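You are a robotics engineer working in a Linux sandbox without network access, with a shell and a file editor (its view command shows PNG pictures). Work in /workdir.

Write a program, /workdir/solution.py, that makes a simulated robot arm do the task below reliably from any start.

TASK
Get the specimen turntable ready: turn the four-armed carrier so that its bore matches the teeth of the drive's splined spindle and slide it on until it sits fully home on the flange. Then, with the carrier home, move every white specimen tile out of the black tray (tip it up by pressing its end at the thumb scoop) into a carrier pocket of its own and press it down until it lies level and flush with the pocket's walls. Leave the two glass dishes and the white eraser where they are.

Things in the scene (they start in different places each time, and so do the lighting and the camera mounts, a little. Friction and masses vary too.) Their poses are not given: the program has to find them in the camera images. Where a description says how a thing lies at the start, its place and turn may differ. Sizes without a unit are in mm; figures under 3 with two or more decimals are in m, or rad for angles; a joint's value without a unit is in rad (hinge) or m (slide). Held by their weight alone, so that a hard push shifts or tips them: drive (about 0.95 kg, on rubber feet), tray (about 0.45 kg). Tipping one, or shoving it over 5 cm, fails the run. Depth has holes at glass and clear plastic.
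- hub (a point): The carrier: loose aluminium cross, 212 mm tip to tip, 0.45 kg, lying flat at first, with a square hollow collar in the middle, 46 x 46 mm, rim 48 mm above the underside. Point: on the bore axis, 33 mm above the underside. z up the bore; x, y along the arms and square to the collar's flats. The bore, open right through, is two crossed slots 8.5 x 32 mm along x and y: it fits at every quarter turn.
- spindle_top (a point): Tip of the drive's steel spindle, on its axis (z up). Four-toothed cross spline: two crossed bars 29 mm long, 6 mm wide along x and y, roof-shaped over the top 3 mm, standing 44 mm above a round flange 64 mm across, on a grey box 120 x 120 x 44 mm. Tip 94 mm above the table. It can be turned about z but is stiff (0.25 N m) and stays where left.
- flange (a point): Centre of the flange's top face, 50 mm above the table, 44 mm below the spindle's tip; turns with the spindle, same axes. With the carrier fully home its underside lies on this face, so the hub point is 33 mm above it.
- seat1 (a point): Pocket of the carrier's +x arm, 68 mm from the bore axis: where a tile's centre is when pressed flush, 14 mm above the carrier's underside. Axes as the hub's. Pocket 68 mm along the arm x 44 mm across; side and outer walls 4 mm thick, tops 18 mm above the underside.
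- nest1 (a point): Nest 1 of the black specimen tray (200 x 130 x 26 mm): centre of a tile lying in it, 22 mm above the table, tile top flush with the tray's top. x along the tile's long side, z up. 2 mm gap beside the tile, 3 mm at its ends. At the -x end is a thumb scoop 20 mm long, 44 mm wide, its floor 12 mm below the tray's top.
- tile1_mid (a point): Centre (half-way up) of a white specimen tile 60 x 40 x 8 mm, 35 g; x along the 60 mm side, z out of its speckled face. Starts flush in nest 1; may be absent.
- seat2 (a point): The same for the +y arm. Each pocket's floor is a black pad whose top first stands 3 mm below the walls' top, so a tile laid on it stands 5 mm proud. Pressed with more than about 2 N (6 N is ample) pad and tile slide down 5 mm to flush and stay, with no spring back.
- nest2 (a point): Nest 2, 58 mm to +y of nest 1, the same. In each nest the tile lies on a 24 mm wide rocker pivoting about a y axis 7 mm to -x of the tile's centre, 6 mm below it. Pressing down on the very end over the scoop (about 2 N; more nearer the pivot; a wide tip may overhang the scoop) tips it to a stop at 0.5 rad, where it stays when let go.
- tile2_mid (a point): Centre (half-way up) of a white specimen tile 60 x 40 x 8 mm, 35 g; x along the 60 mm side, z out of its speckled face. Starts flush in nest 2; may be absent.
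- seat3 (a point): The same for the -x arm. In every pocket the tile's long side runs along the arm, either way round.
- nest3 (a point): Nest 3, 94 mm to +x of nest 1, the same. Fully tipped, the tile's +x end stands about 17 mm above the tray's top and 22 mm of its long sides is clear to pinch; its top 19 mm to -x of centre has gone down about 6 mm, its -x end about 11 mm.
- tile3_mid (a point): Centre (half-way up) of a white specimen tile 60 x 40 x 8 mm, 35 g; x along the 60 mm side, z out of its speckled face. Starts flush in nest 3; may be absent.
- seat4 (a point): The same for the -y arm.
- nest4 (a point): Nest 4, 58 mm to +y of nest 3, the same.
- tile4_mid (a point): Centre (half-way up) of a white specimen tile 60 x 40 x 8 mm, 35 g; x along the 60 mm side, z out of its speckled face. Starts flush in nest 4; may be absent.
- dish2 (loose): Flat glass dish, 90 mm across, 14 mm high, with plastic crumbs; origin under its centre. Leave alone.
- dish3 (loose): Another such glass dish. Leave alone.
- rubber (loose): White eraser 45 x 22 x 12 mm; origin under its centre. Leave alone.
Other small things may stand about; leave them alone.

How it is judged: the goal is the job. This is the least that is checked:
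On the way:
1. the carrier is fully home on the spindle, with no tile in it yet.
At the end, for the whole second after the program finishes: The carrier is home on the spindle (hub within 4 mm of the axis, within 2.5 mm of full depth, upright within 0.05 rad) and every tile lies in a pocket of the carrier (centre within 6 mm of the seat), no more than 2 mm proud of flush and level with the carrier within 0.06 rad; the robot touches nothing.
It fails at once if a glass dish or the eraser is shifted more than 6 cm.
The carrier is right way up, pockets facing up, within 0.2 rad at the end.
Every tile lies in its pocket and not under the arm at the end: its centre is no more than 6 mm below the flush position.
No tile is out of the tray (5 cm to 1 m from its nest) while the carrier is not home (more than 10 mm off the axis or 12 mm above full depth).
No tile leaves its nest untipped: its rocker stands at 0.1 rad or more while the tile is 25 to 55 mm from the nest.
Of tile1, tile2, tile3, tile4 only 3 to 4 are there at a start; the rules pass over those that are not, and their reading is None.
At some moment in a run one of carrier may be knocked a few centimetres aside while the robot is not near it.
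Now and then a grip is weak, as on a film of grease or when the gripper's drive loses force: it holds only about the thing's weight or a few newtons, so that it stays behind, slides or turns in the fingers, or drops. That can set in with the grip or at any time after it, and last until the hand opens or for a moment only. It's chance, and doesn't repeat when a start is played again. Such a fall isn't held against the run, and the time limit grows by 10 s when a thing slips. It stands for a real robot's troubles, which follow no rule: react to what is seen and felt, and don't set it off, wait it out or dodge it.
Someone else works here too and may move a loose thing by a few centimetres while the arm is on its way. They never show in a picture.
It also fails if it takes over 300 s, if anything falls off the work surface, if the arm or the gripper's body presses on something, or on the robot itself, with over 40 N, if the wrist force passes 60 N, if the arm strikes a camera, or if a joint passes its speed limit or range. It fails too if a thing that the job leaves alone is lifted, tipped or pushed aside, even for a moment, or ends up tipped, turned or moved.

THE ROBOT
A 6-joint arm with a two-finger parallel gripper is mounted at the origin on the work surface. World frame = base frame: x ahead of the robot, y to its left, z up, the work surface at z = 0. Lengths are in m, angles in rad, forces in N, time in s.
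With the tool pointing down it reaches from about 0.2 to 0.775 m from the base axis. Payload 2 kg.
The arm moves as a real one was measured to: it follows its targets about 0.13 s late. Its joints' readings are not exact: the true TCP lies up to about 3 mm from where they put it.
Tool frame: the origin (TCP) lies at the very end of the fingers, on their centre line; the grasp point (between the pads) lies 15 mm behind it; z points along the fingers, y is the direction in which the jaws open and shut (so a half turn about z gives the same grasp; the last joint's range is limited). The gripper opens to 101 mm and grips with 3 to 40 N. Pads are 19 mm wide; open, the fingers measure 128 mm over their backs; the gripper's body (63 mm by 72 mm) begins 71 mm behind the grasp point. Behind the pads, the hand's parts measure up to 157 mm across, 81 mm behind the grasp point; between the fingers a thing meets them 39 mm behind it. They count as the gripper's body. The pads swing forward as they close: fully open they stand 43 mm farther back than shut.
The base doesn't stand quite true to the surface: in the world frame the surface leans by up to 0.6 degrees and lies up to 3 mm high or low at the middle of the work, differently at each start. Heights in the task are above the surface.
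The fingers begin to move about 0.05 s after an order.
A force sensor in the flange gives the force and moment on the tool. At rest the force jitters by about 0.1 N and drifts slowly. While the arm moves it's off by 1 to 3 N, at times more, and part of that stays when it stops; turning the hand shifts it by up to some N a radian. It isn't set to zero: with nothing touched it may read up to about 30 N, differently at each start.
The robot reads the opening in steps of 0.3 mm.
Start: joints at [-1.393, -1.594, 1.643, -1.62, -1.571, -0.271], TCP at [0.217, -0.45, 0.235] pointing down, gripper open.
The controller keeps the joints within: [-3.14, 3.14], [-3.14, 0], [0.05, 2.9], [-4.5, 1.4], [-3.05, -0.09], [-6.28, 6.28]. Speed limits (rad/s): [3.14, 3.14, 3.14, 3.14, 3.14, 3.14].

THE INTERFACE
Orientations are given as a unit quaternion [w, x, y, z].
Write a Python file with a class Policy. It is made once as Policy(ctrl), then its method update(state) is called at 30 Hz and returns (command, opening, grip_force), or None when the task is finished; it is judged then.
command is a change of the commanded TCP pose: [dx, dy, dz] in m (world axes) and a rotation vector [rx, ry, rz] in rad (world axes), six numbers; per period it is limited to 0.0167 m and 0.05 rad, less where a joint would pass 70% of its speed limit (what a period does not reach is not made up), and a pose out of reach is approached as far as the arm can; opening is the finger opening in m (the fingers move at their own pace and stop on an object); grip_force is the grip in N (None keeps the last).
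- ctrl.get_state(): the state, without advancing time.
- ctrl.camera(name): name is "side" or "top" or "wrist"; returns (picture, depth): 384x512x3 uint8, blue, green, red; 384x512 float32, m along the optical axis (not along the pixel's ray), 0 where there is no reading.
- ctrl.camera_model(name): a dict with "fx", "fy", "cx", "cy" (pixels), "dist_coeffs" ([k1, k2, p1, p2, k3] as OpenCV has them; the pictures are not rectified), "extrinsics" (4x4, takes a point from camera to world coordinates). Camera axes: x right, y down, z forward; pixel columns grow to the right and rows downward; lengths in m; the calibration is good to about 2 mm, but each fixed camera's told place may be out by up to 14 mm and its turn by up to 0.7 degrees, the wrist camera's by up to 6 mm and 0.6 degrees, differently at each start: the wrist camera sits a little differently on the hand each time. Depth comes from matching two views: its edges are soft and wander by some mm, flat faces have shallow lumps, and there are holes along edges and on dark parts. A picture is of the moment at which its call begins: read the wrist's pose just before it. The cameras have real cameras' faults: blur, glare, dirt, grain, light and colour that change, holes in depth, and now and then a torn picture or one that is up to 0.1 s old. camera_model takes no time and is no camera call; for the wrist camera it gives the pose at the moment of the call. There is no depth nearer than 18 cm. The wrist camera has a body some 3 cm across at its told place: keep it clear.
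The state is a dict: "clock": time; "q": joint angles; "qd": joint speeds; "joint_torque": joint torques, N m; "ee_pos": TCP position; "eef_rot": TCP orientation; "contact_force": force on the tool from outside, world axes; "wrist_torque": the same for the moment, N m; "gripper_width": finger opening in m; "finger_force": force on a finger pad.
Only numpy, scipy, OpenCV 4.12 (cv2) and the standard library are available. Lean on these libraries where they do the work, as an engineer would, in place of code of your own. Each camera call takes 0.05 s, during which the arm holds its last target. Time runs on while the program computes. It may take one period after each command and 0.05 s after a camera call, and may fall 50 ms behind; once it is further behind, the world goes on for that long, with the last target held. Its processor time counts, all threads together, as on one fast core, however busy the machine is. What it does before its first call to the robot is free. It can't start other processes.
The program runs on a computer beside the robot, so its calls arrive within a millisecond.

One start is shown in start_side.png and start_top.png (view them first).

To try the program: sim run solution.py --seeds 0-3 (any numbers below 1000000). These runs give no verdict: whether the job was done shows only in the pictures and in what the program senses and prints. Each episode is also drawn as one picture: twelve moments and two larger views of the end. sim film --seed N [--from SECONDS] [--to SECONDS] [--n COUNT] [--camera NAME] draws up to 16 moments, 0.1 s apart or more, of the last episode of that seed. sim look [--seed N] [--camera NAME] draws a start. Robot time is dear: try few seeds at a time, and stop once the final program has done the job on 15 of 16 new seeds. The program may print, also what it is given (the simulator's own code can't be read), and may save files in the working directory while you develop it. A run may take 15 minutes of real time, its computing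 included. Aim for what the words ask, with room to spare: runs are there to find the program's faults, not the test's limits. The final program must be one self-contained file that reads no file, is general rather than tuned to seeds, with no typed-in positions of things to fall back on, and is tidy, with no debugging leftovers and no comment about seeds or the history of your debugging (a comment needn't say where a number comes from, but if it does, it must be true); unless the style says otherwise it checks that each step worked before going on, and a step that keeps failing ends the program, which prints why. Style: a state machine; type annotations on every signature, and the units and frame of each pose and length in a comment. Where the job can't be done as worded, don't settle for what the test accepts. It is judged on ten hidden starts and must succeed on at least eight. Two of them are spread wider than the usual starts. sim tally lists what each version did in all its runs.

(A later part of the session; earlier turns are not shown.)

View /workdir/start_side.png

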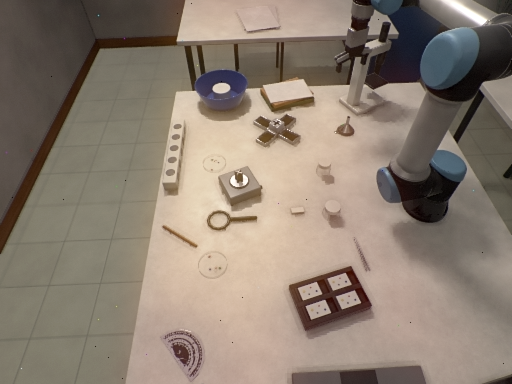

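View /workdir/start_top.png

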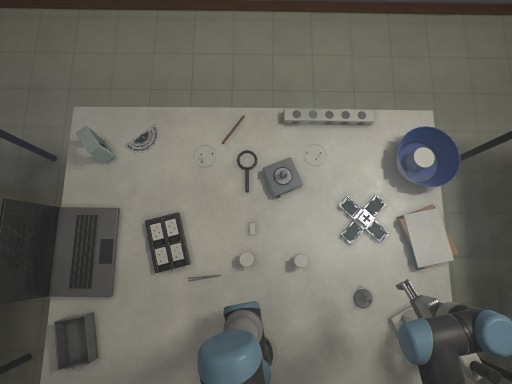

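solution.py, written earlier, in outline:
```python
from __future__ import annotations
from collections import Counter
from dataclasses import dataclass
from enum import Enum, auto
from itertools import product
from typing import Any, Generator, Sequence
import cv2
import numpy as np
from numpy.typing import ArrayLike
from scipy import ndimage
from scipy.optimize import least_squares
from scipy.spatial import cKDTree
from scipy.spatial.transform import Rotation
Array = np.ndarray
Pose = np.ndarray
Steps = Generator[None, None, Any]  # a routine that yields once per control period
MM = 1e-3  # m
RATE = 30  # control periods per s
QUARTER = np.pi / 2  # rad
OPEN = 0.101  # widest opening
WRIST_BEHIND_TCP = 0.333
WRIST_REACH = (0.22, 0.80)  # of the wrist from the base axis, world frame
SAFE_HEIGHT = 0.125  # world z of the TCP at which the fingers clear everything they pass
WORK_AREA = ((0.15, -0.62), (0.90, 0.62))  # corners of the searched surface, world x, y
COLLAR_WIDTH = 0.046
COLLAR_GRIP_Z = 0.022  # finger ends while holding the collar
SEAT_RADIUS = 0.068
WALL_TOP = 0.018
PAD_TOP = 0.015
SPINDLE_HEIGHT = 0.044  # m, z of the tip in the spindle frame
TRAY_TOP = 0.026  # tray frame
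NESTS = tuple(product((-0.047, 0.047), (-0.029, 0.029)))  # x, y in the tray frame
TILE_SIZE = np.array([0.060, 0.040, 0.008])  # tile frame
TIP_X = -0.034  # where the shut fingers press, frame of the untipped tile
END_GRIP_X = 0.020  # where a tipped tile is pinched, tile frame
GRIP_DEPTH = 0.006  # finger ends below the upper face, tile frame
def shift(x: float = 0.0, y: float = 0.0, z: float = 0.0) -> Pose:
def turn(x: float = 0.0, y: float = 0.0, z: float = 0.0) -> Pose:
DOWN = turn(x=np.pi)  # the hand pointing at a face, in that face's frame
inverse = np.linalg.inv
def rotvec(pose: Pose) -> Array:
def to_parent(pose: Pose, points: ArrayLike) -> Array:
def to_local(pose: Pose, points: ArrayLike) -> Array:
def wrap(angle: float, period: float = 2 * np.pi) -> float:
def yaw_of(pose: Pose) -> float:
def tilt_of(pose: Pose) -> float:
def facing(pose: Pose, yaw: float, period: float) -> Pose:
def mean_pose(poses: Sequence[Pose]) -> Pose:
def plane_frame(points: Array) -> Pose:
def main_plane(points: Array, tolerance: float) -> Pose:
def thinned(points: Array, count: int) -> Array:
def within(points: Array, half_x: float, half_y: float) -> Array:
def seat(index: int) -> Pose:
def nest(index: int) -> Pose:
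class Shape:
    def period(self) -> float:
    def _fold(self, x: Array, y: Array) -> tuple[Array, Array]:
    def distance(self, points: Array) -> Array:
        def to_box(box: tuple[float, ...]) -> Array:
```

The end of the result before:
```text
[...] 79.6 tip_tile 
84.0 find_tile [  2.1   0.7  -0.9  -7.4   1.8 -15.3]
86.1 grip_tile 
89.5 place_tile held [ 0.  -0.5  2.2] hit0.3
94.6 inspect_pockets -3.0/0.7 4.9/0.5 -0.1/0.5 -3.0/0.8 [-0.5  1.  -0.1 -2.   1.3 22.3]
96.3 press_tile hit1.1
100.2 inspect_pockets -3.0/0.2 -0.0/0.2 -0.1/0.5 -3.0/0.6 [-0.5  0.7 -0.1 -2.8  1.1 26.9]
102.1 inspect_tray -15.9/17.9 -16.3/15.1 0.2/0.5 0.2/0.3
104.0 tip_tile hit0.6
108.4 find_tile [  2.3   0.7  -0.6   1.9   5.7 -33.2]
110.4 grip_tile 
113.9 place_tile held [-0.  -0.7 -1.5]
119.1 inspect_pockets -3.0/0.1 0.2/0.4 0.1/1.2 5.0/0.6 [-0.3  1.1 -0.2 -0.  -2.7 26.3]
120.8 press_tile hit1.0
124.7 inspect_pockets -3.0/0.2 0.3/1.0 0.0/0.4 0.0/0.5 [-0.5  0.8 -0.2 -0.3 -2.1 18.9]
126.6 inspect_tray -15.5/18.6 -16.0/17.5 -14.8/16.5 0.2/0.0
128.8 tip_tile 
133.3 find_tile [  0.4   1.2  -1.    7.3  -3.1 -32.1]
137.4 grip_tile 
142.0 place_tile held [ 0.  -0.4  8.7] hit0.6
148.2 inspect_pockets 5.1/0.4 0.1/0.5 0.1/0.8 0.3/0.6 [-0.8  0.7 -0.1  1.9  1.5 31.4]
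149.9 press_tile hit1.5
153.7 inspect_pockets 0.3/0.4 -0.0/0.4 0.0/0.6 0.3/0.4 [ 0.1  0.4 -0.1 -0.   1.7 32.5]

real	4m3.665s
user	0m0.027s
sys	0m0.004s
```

View /workdir/pics/film_6_0.png

```bash
cd /workdir; cat > vv.py <<'E'
import sys,pickle,cv2,numpy as np
from solution import *
np.set_printoptions(precision=1,suppress=True,linewidth=170)
def load(i):
    V,L,R,O=pickle.load(open(f'd/r_{i}.pkl','rb'))
    return [(c,t,View(p,d,R[a[0] if a else 'wrist'],cam,h)) for c,t,a,p,d,cam,h in V],L,O
if __name__=='__main__':
    V,L,O=load(sys.argv[1]);I=[]
    for c,t,v in V:
        if eval(sys.argv[2]):
            z=cv2.applyColorMap(np.clip(v.grid[...,2]/.14*255,0,255).astype('uint8'),cv2.COLORMAP_TURBO);z[~v.valid]=0
            p=v.picture.copy();cv2.putText(p,f'{c} {t:.1f}',(5,375),0,.6,(0,255,255),2);I.append(np.vstack([p,z]))
    I=I[:8]
    while len(I)>4 and len(I)%4: I.append(I[0]*0)
    cv2.imwrite('m.png',cv2.resize(np.vstack([np.hstack(I[i:i+4]) for i in range(0,len(I),4)]),None,fx=.8,fy=.8,interpolation=cv2.INTER_AREA))
E
python3 vv.py 217996997 "c in('grip_carrier','mount_carrier','place_tile') or 60<t<62.1"; python3 -c "
from vv import *
V,L,O=load(217996997)
for c,s,T in L[::6]:
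    if 25<s['clock']<34 or 54.5<s['clock']<60.5 or 73.5<s['clock']<76: print(c,round(s['clock'],1),round(s['ee_pos'][2]*1e3,1),s['contact_force'],s['wrist_torque']*100,round(s['finger_force'],1),round(s['gripper_width']*1e3,1))
"
```

View /workdir/m.png

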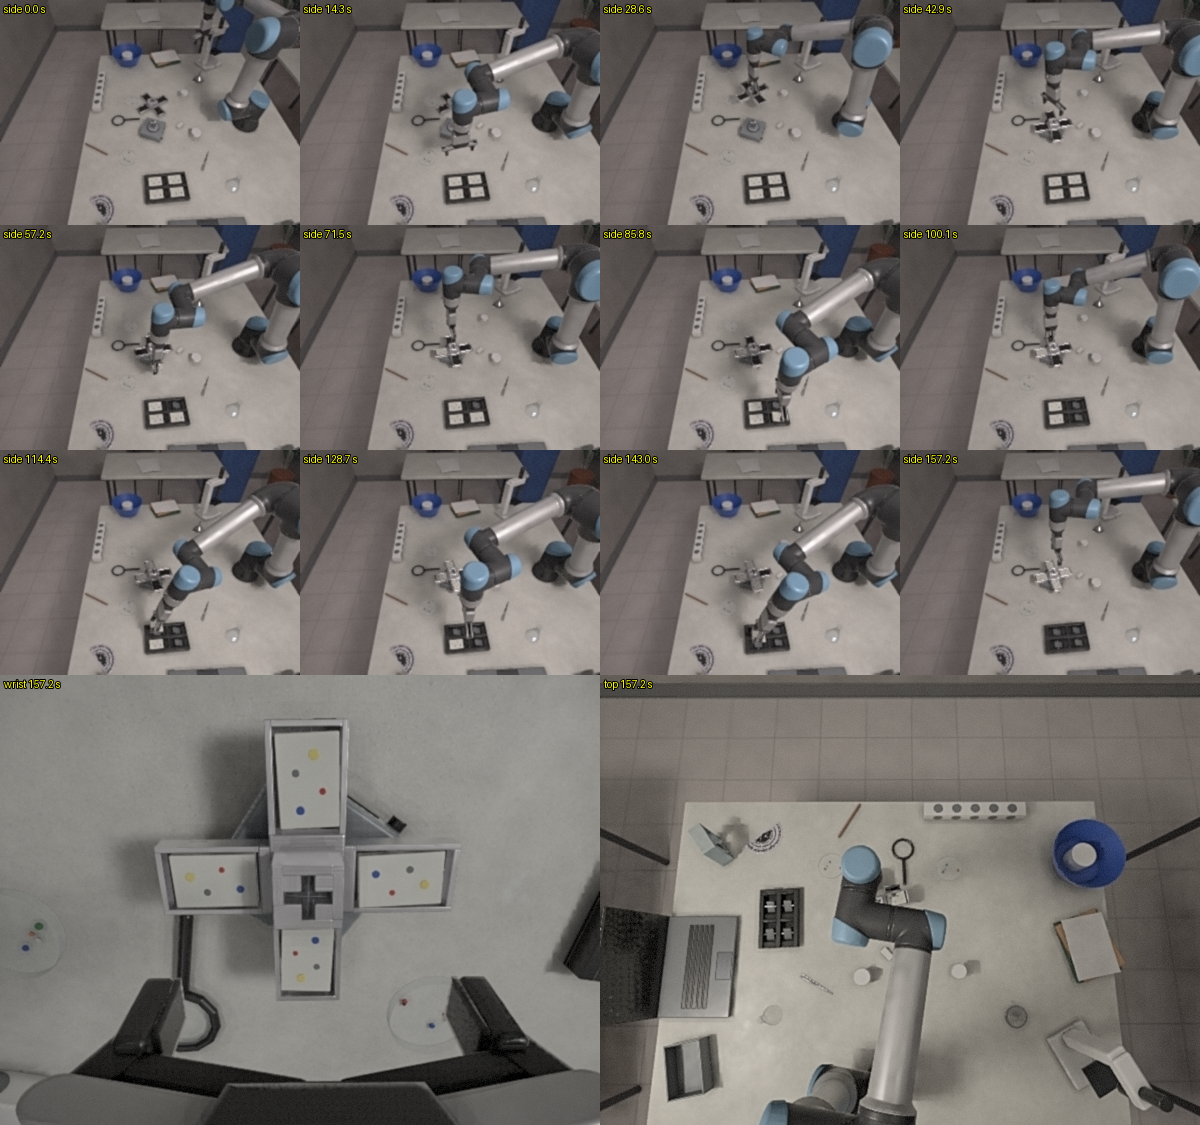

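```text
grip_carrier 25.1 47.0 [ 13.1   0.7 -18.3] [ 18.  -39.8  12.3] 0.0 68.1
grip_carrier 25.3 46.4 [ 13.1   0.6 -17.5] [ 18.3 -39.4  12.3] 0.0 68.1
grip_carrier 25.5 43.6 [ 13.2   0.2 -17.2] [ 17.2 -39.5  11.6] 0.0 68.1
grip_carrier 25.7 38.7 [ 12.5   0.6 -17.1] [ 17.4 -39.4  11.9] 0.0 68.1
grip_carrier 25.9 33.8 [ 13.1   0.7 -17.3] [ 18.6 -39.6  11.8] 0.0 68.1
grip_carrier 26.1 28.9 [ 13.5   0.2 -17. ] [ 17.  -39.8  12. ] 0.0 68.1
grip_carrier 26.3 23.9 [ 13.1   0.3 -18.1] [ 17.5 -38.8  12.3] 0.0 68.1
grip_carrier 26.5 19.3 [ 12.9   0.5 -17.6] [ 16.8 -39.1  12.6] 0.0 68.1
grip_carrier 26.7 18.4 [ 13.    0.3 -18.2] [ 16.6 -40.1  11.5] 0.0 58.6
grip_carrier 26.9 18.7 [ 12.7   0.  -14.4] [ 27.4 -26.9  14.9] 41.7 45.2
grip_carrier 27.3 18.7 [ 14.   -0.4 -18.3] [ 10.9 -61.1  12.2] 41.2 45.2
grip_carrier 27.5 29.2 [ 12.6   0.7 -23.7] [ 18.3 -38.7  11.3] 40.8 45.2
grip_carrier 27.7 59.4 [ 13.2   1.1 -22.8] [ 18.  -40.7  11.3] 40.7 45.2
grip_carrier 27.9 92.2 [ 12.9   0.4 -22.9] [ 19.  -40.5  12.2] 40.7 45.2
grip_carrier 28.1 118.9 [ 13.6   0.3 -21.4] [ 18.4 -40.5  12.9] 40.7 45.2
grip_carrier 28.3 124.3 [ 12.7   0.9 -23.4] [ 19.3 -39.7  11.6] 40.7 45.2
mount_carrier 28.6 124.6 [ 13.3  -0.5 -23.5] [ -1.4 -40.7  12.5] 40.7 45.2
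mount_carrier 28.8 125.0 [ 12.8  -1.7 -22.6] [ -7.3 -39.6  12.3] 40.8 45.2
mount_carrier 29.0 126.2 [ 13.8  -0.8 -21.8] [ 12.5 -41.6  12.1] 40.8 45.2
mount_carrier 29.2 127.3 [ 12.5  -3.2 -22.7] [ 10.2 -41.3  11.5] 40.8 45.2
mount_carrier 29.4 128.5 [ 12.   -3.  -21.3] [ 15.1 -45.4  12.4] 40.9 45.2
mount_carrier 29.6 129.4 [ 12.1  -0.3 -23.8] [ 34.1 -45.6  12. ] 48.9 45.2
mount_carrier 29.8 129.5 [ 12.2  -1.8 -22.5] [ 12.5 -43.8  11. ] 48.9 45.2
mount_carrier 30.2 129.5 [ 12.2  -2.5 -22.2] [  7.5 -43.9  11.6] 48.9 45.2
mount_carrier 30.4 126.0 [ 12.4  -2.8 -22.9] [  6.6 -44.6  12.3] 48.9 45.2
mount_carrier 30.6 121.2 [ 12.   -3.  -22.2] [  6.7 -44.   11.5] 48.9 45.2
mount_carrier 30.8 117.0 [ 12.   -2.3 -22.1] [  7.  -42.2  11.5] 48.9 45.2
mount_carrier 31.0 116.6 [ 12.1  -2.7 -21.7] [  6.8 -43.   11.4] 48.9 45.2
mount_carrier 31.2 116.6 [ 12.2  -2.3 -21.9] [  7.2 -44.2  11.5] 48.9 45.2
mount_carrier 31.4 116.0 [ 12.2  -2.5 -21.8] [  6.5 -43.6  12.2] 48.9 45.2
mount_carrier 31.6 114.2 [ 12.1  -2.6 -22. ] [  7.2 -43.4  11.8] 48.9 45.2
mount_carrier 31.8 112.3 [ 12.   -2.3 -22.1] [  6.6 -43.5  11.6] 48.9 45.2
mount_carrier 32.0 110.3 [ 12.4  -2.5 -22.4] [  6.7 -44.9  12.4] 48.9 45.2
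mount_carrier 32.2 108.4 [ 12.2  -2.4 -21.9] [  6.9 -43.5  11.6] 48.9 45.2
mount_carrier 32.4 106.4 [ 12.3  -2.4 -22.3] [  7.7 -43.6  11.3] 48.9 45.2
mount_carrier 32.6 105.6 [ 12.2  -2.4 -22.2] [  7.3 -43.6  11.9] 48.9 45.2
mount_carrier 32.8 102.7 [ 12.1  -2.6 -21.4] [  6.5 -42.7  11.5] 48.9 45.2
mount_carrier 33.0 98.8 [ 12.3  -2.8 -22.6] [  6.6 -43.3  11.5] 48.9 45.2
mount_carrier 33.2 94.9 [ 12.8  -2.  -22.4] [  7.9 -44.5  12.1] 48.9 45.2
mount_carrier 33.4 91.0 [ 12.9  -2.6 -22.1] [  8.  -45.6  12.3] 48.9 45.2
mount_carrier 33.6 87.0 [ 12.4  -2.8 -22.4] [  7.  -43.1  11.6] 48.9 45.2
mount_carrier 33.8 83.1 [ 12.3  -2.4 -22.7] [  8.6 -43.6  11.6] 48.9 45.2
mount_carrier 34.0 79.2 [ 12.2  -3.  -22. ] [  5.8 -43.3  11.8] 48.9 45.2
grip_tile 54.6 38.7 [ -3.7   6.6 -19.6] [-4.6 87.2 12. ] 0.0 51.9
grip_tile 54.8 35.3 [ -3.8   6.5 -19.6] [-5.5 87.1 11.8] 0.0 51.9
grip_tile 55.0 34.7 [ -4.1   6.7 -19.9] [-4.8 87.3 13.1] 0.0 42.8
grip_tile 55.2 34.8 [ -4.3   6.4 -18.3] [-20.1  89.1   7.2] 24.5 38.8
grip_tile 55.4 35.9 [ -3.6   6.5 -20.5] [-5.7 89.7 11.5] 24.3 38.8
grip_tile 55.6 44.2 [ -3.6   6.3 -21.1] [-6.7 90.2 12. ] 24.3 38.8
place_tile 55.8 52.1 [ -3.8   6.6 -21.4] [-6.9 92.  12.1] 24.3 38.8
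place_tile 56.0 66.7 [ -3.6   6.2 -20.6] [-6.  91.5 12.1] 24.3 38.8
place_tile 56.2 92.4 [ -3.9   6.3 -21.3] [-6.8 89.7 12.5] 24.3 38.8
place_tile 56.4 117.0 [ -3.4   6.5 -19.7] [-5.2 86.8 12.1] 24.3 38.8
place_tile 56.6 124.7 [ -4.1   7.4 -20.4] [ 6.4 97.7 15.8] 24.3 38.8
place_tile 56.8 125.1 [ -4.7   6.5 -19.2] [ 9.  86.1 13.4] 7.9 39.8
place_tile 57.0 125.8 [ -6.6   6.8 -18.6] [ 2.1 55.1  9. ] 30.5 38.4
place_tile 57.2 126.5 [ -5.6   5.7 -18.9] [ 5.5 33.   7.5] 30.5 38.4
place_tile 57.4 127.1 [ -5.2   6.2 -17.3] [8.8 8.7 4.3] 30.5 38.4
place_tile 57.6 127.7 [ -4.6   4.6 -18. ] [ -1.1 -21.1   3.7] 30.5 38.4
place_tile 57.8 127.7 [ -4.4   4.8 -15.8] [ -0.9 -36.7   4.3] 30.5 38.4
place_tile 58.0 127.8 [ -4.9   6.3 -16.9] [ 13.  -29.3   0.6] 30.5 38.4
place_tile 58.4 127.6 [ -5.2   6.3 -16. ] [ 13.6 -25.6   0.8] 30.5 38.4
place_tile 58.6 115.9 [ -4.8   5.5 -15.4] [ 13.2 -34.7   0.1] 30.5 38.4
place_tile 58.8 95.9 [ -4.9   4.5 -15.8] [ 15.7 -47.7  -1.1] 30.5 38.4
place_tile 59.0 81.1 [ -4.8   5.3 -16.2] [ 17.5 -59.4  -1.8] 30.5 38.4
place_tile 59.2 79.6 [ -4.6   5.3 -15.3] [ 17.  -56.3  -1.7] 30.5 38.4
place_tile 59.4 78.6 [ -4.7   5.7 -15.3] [ 17.8 -56.5  -2.3] 30.5 38.4
place_tile 59.6 76.9 [ -4.8   5.6 -15.5] [ 17.4 -56.6  -1.6] 30.5 38.4
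place_tile 59.8 75.1 [ -4.3   5.5 -15.7] [ 17.7 -57.2  -2.1] 30.5 38.4
place_tile 60.0 73.4 [ -4.3   5.2 -15.5] [ 16.6 -58.5  -2.3] 30.5 38.4
place_tile 60.2 71.9 [ -3.2   5.8 -12.5] [ 29.1 -38.9  -6.5] 30.9 38.4
inspect_pockets 60.4 72.1 [ -4.5   5.7 -15.4] [ 17.3 -53.4  -1.8] 0.0 47.9
press_tile 73.6 82.3 [ -5.    5.2 -17.7] [ 0.2 19.7  5.5] 0.0 -0.0
press_tile 73.8 82.0 [ -5.    5.5 -17.5] [ 1.1 20.   5.4] 0.0 -0.0
press_tile 74.0 81.0 [ -5.2   5.4 -17.5] [ 1.3 19.7  5.2] 0.0 -0.0
press_tile 74.2 79.7 [ -5.    5.3 -17.3] [ 0.6 20.4  5.2] 0.0 -0.0
press_tile 74.4 78.3 [ -5.2   5.  -17.5] [ 0.3 20.4  5.8] 0.0 -0.0
press_tile 74.6 77.1 [ -5.6   5.6 -15.2] [ 3.4 40.6  5.8] 0.8 0.0
press_tile 74.8 75.7 [ -5.7   5.7 -15.9] [ 4.  40.   5.5] 0.8 0.0
press_tile 75.0 74.3 [ -5.7   5.7 -16.4] [ 5.7 39.5  5.4] 0.8 0.0
press_tile 75.2 73.0 [ -5.4   6.2 -14.6] [ 9.1 42.2  4.8] 1.7 0.0
press_tile 75.4 72.2 [ -4.7   6.3 -12.3] [19.2  9.1  5.2] 2.7 0.0
press_tile 75.6 72.6 [ -5.7   6.  -13.6] [10.7 51.6  4.9] 2.1 0.0
press_tile 75.8 75.3 [ -4.8   5.6 -17.5] [ 0.9 19.   5.6] 0.0 -0.0
inspect_pockets 76.0 78.8 [ -4.9   5.9 -18.4] [ 1.  20.4  5.5] 0.0 -0.0
```

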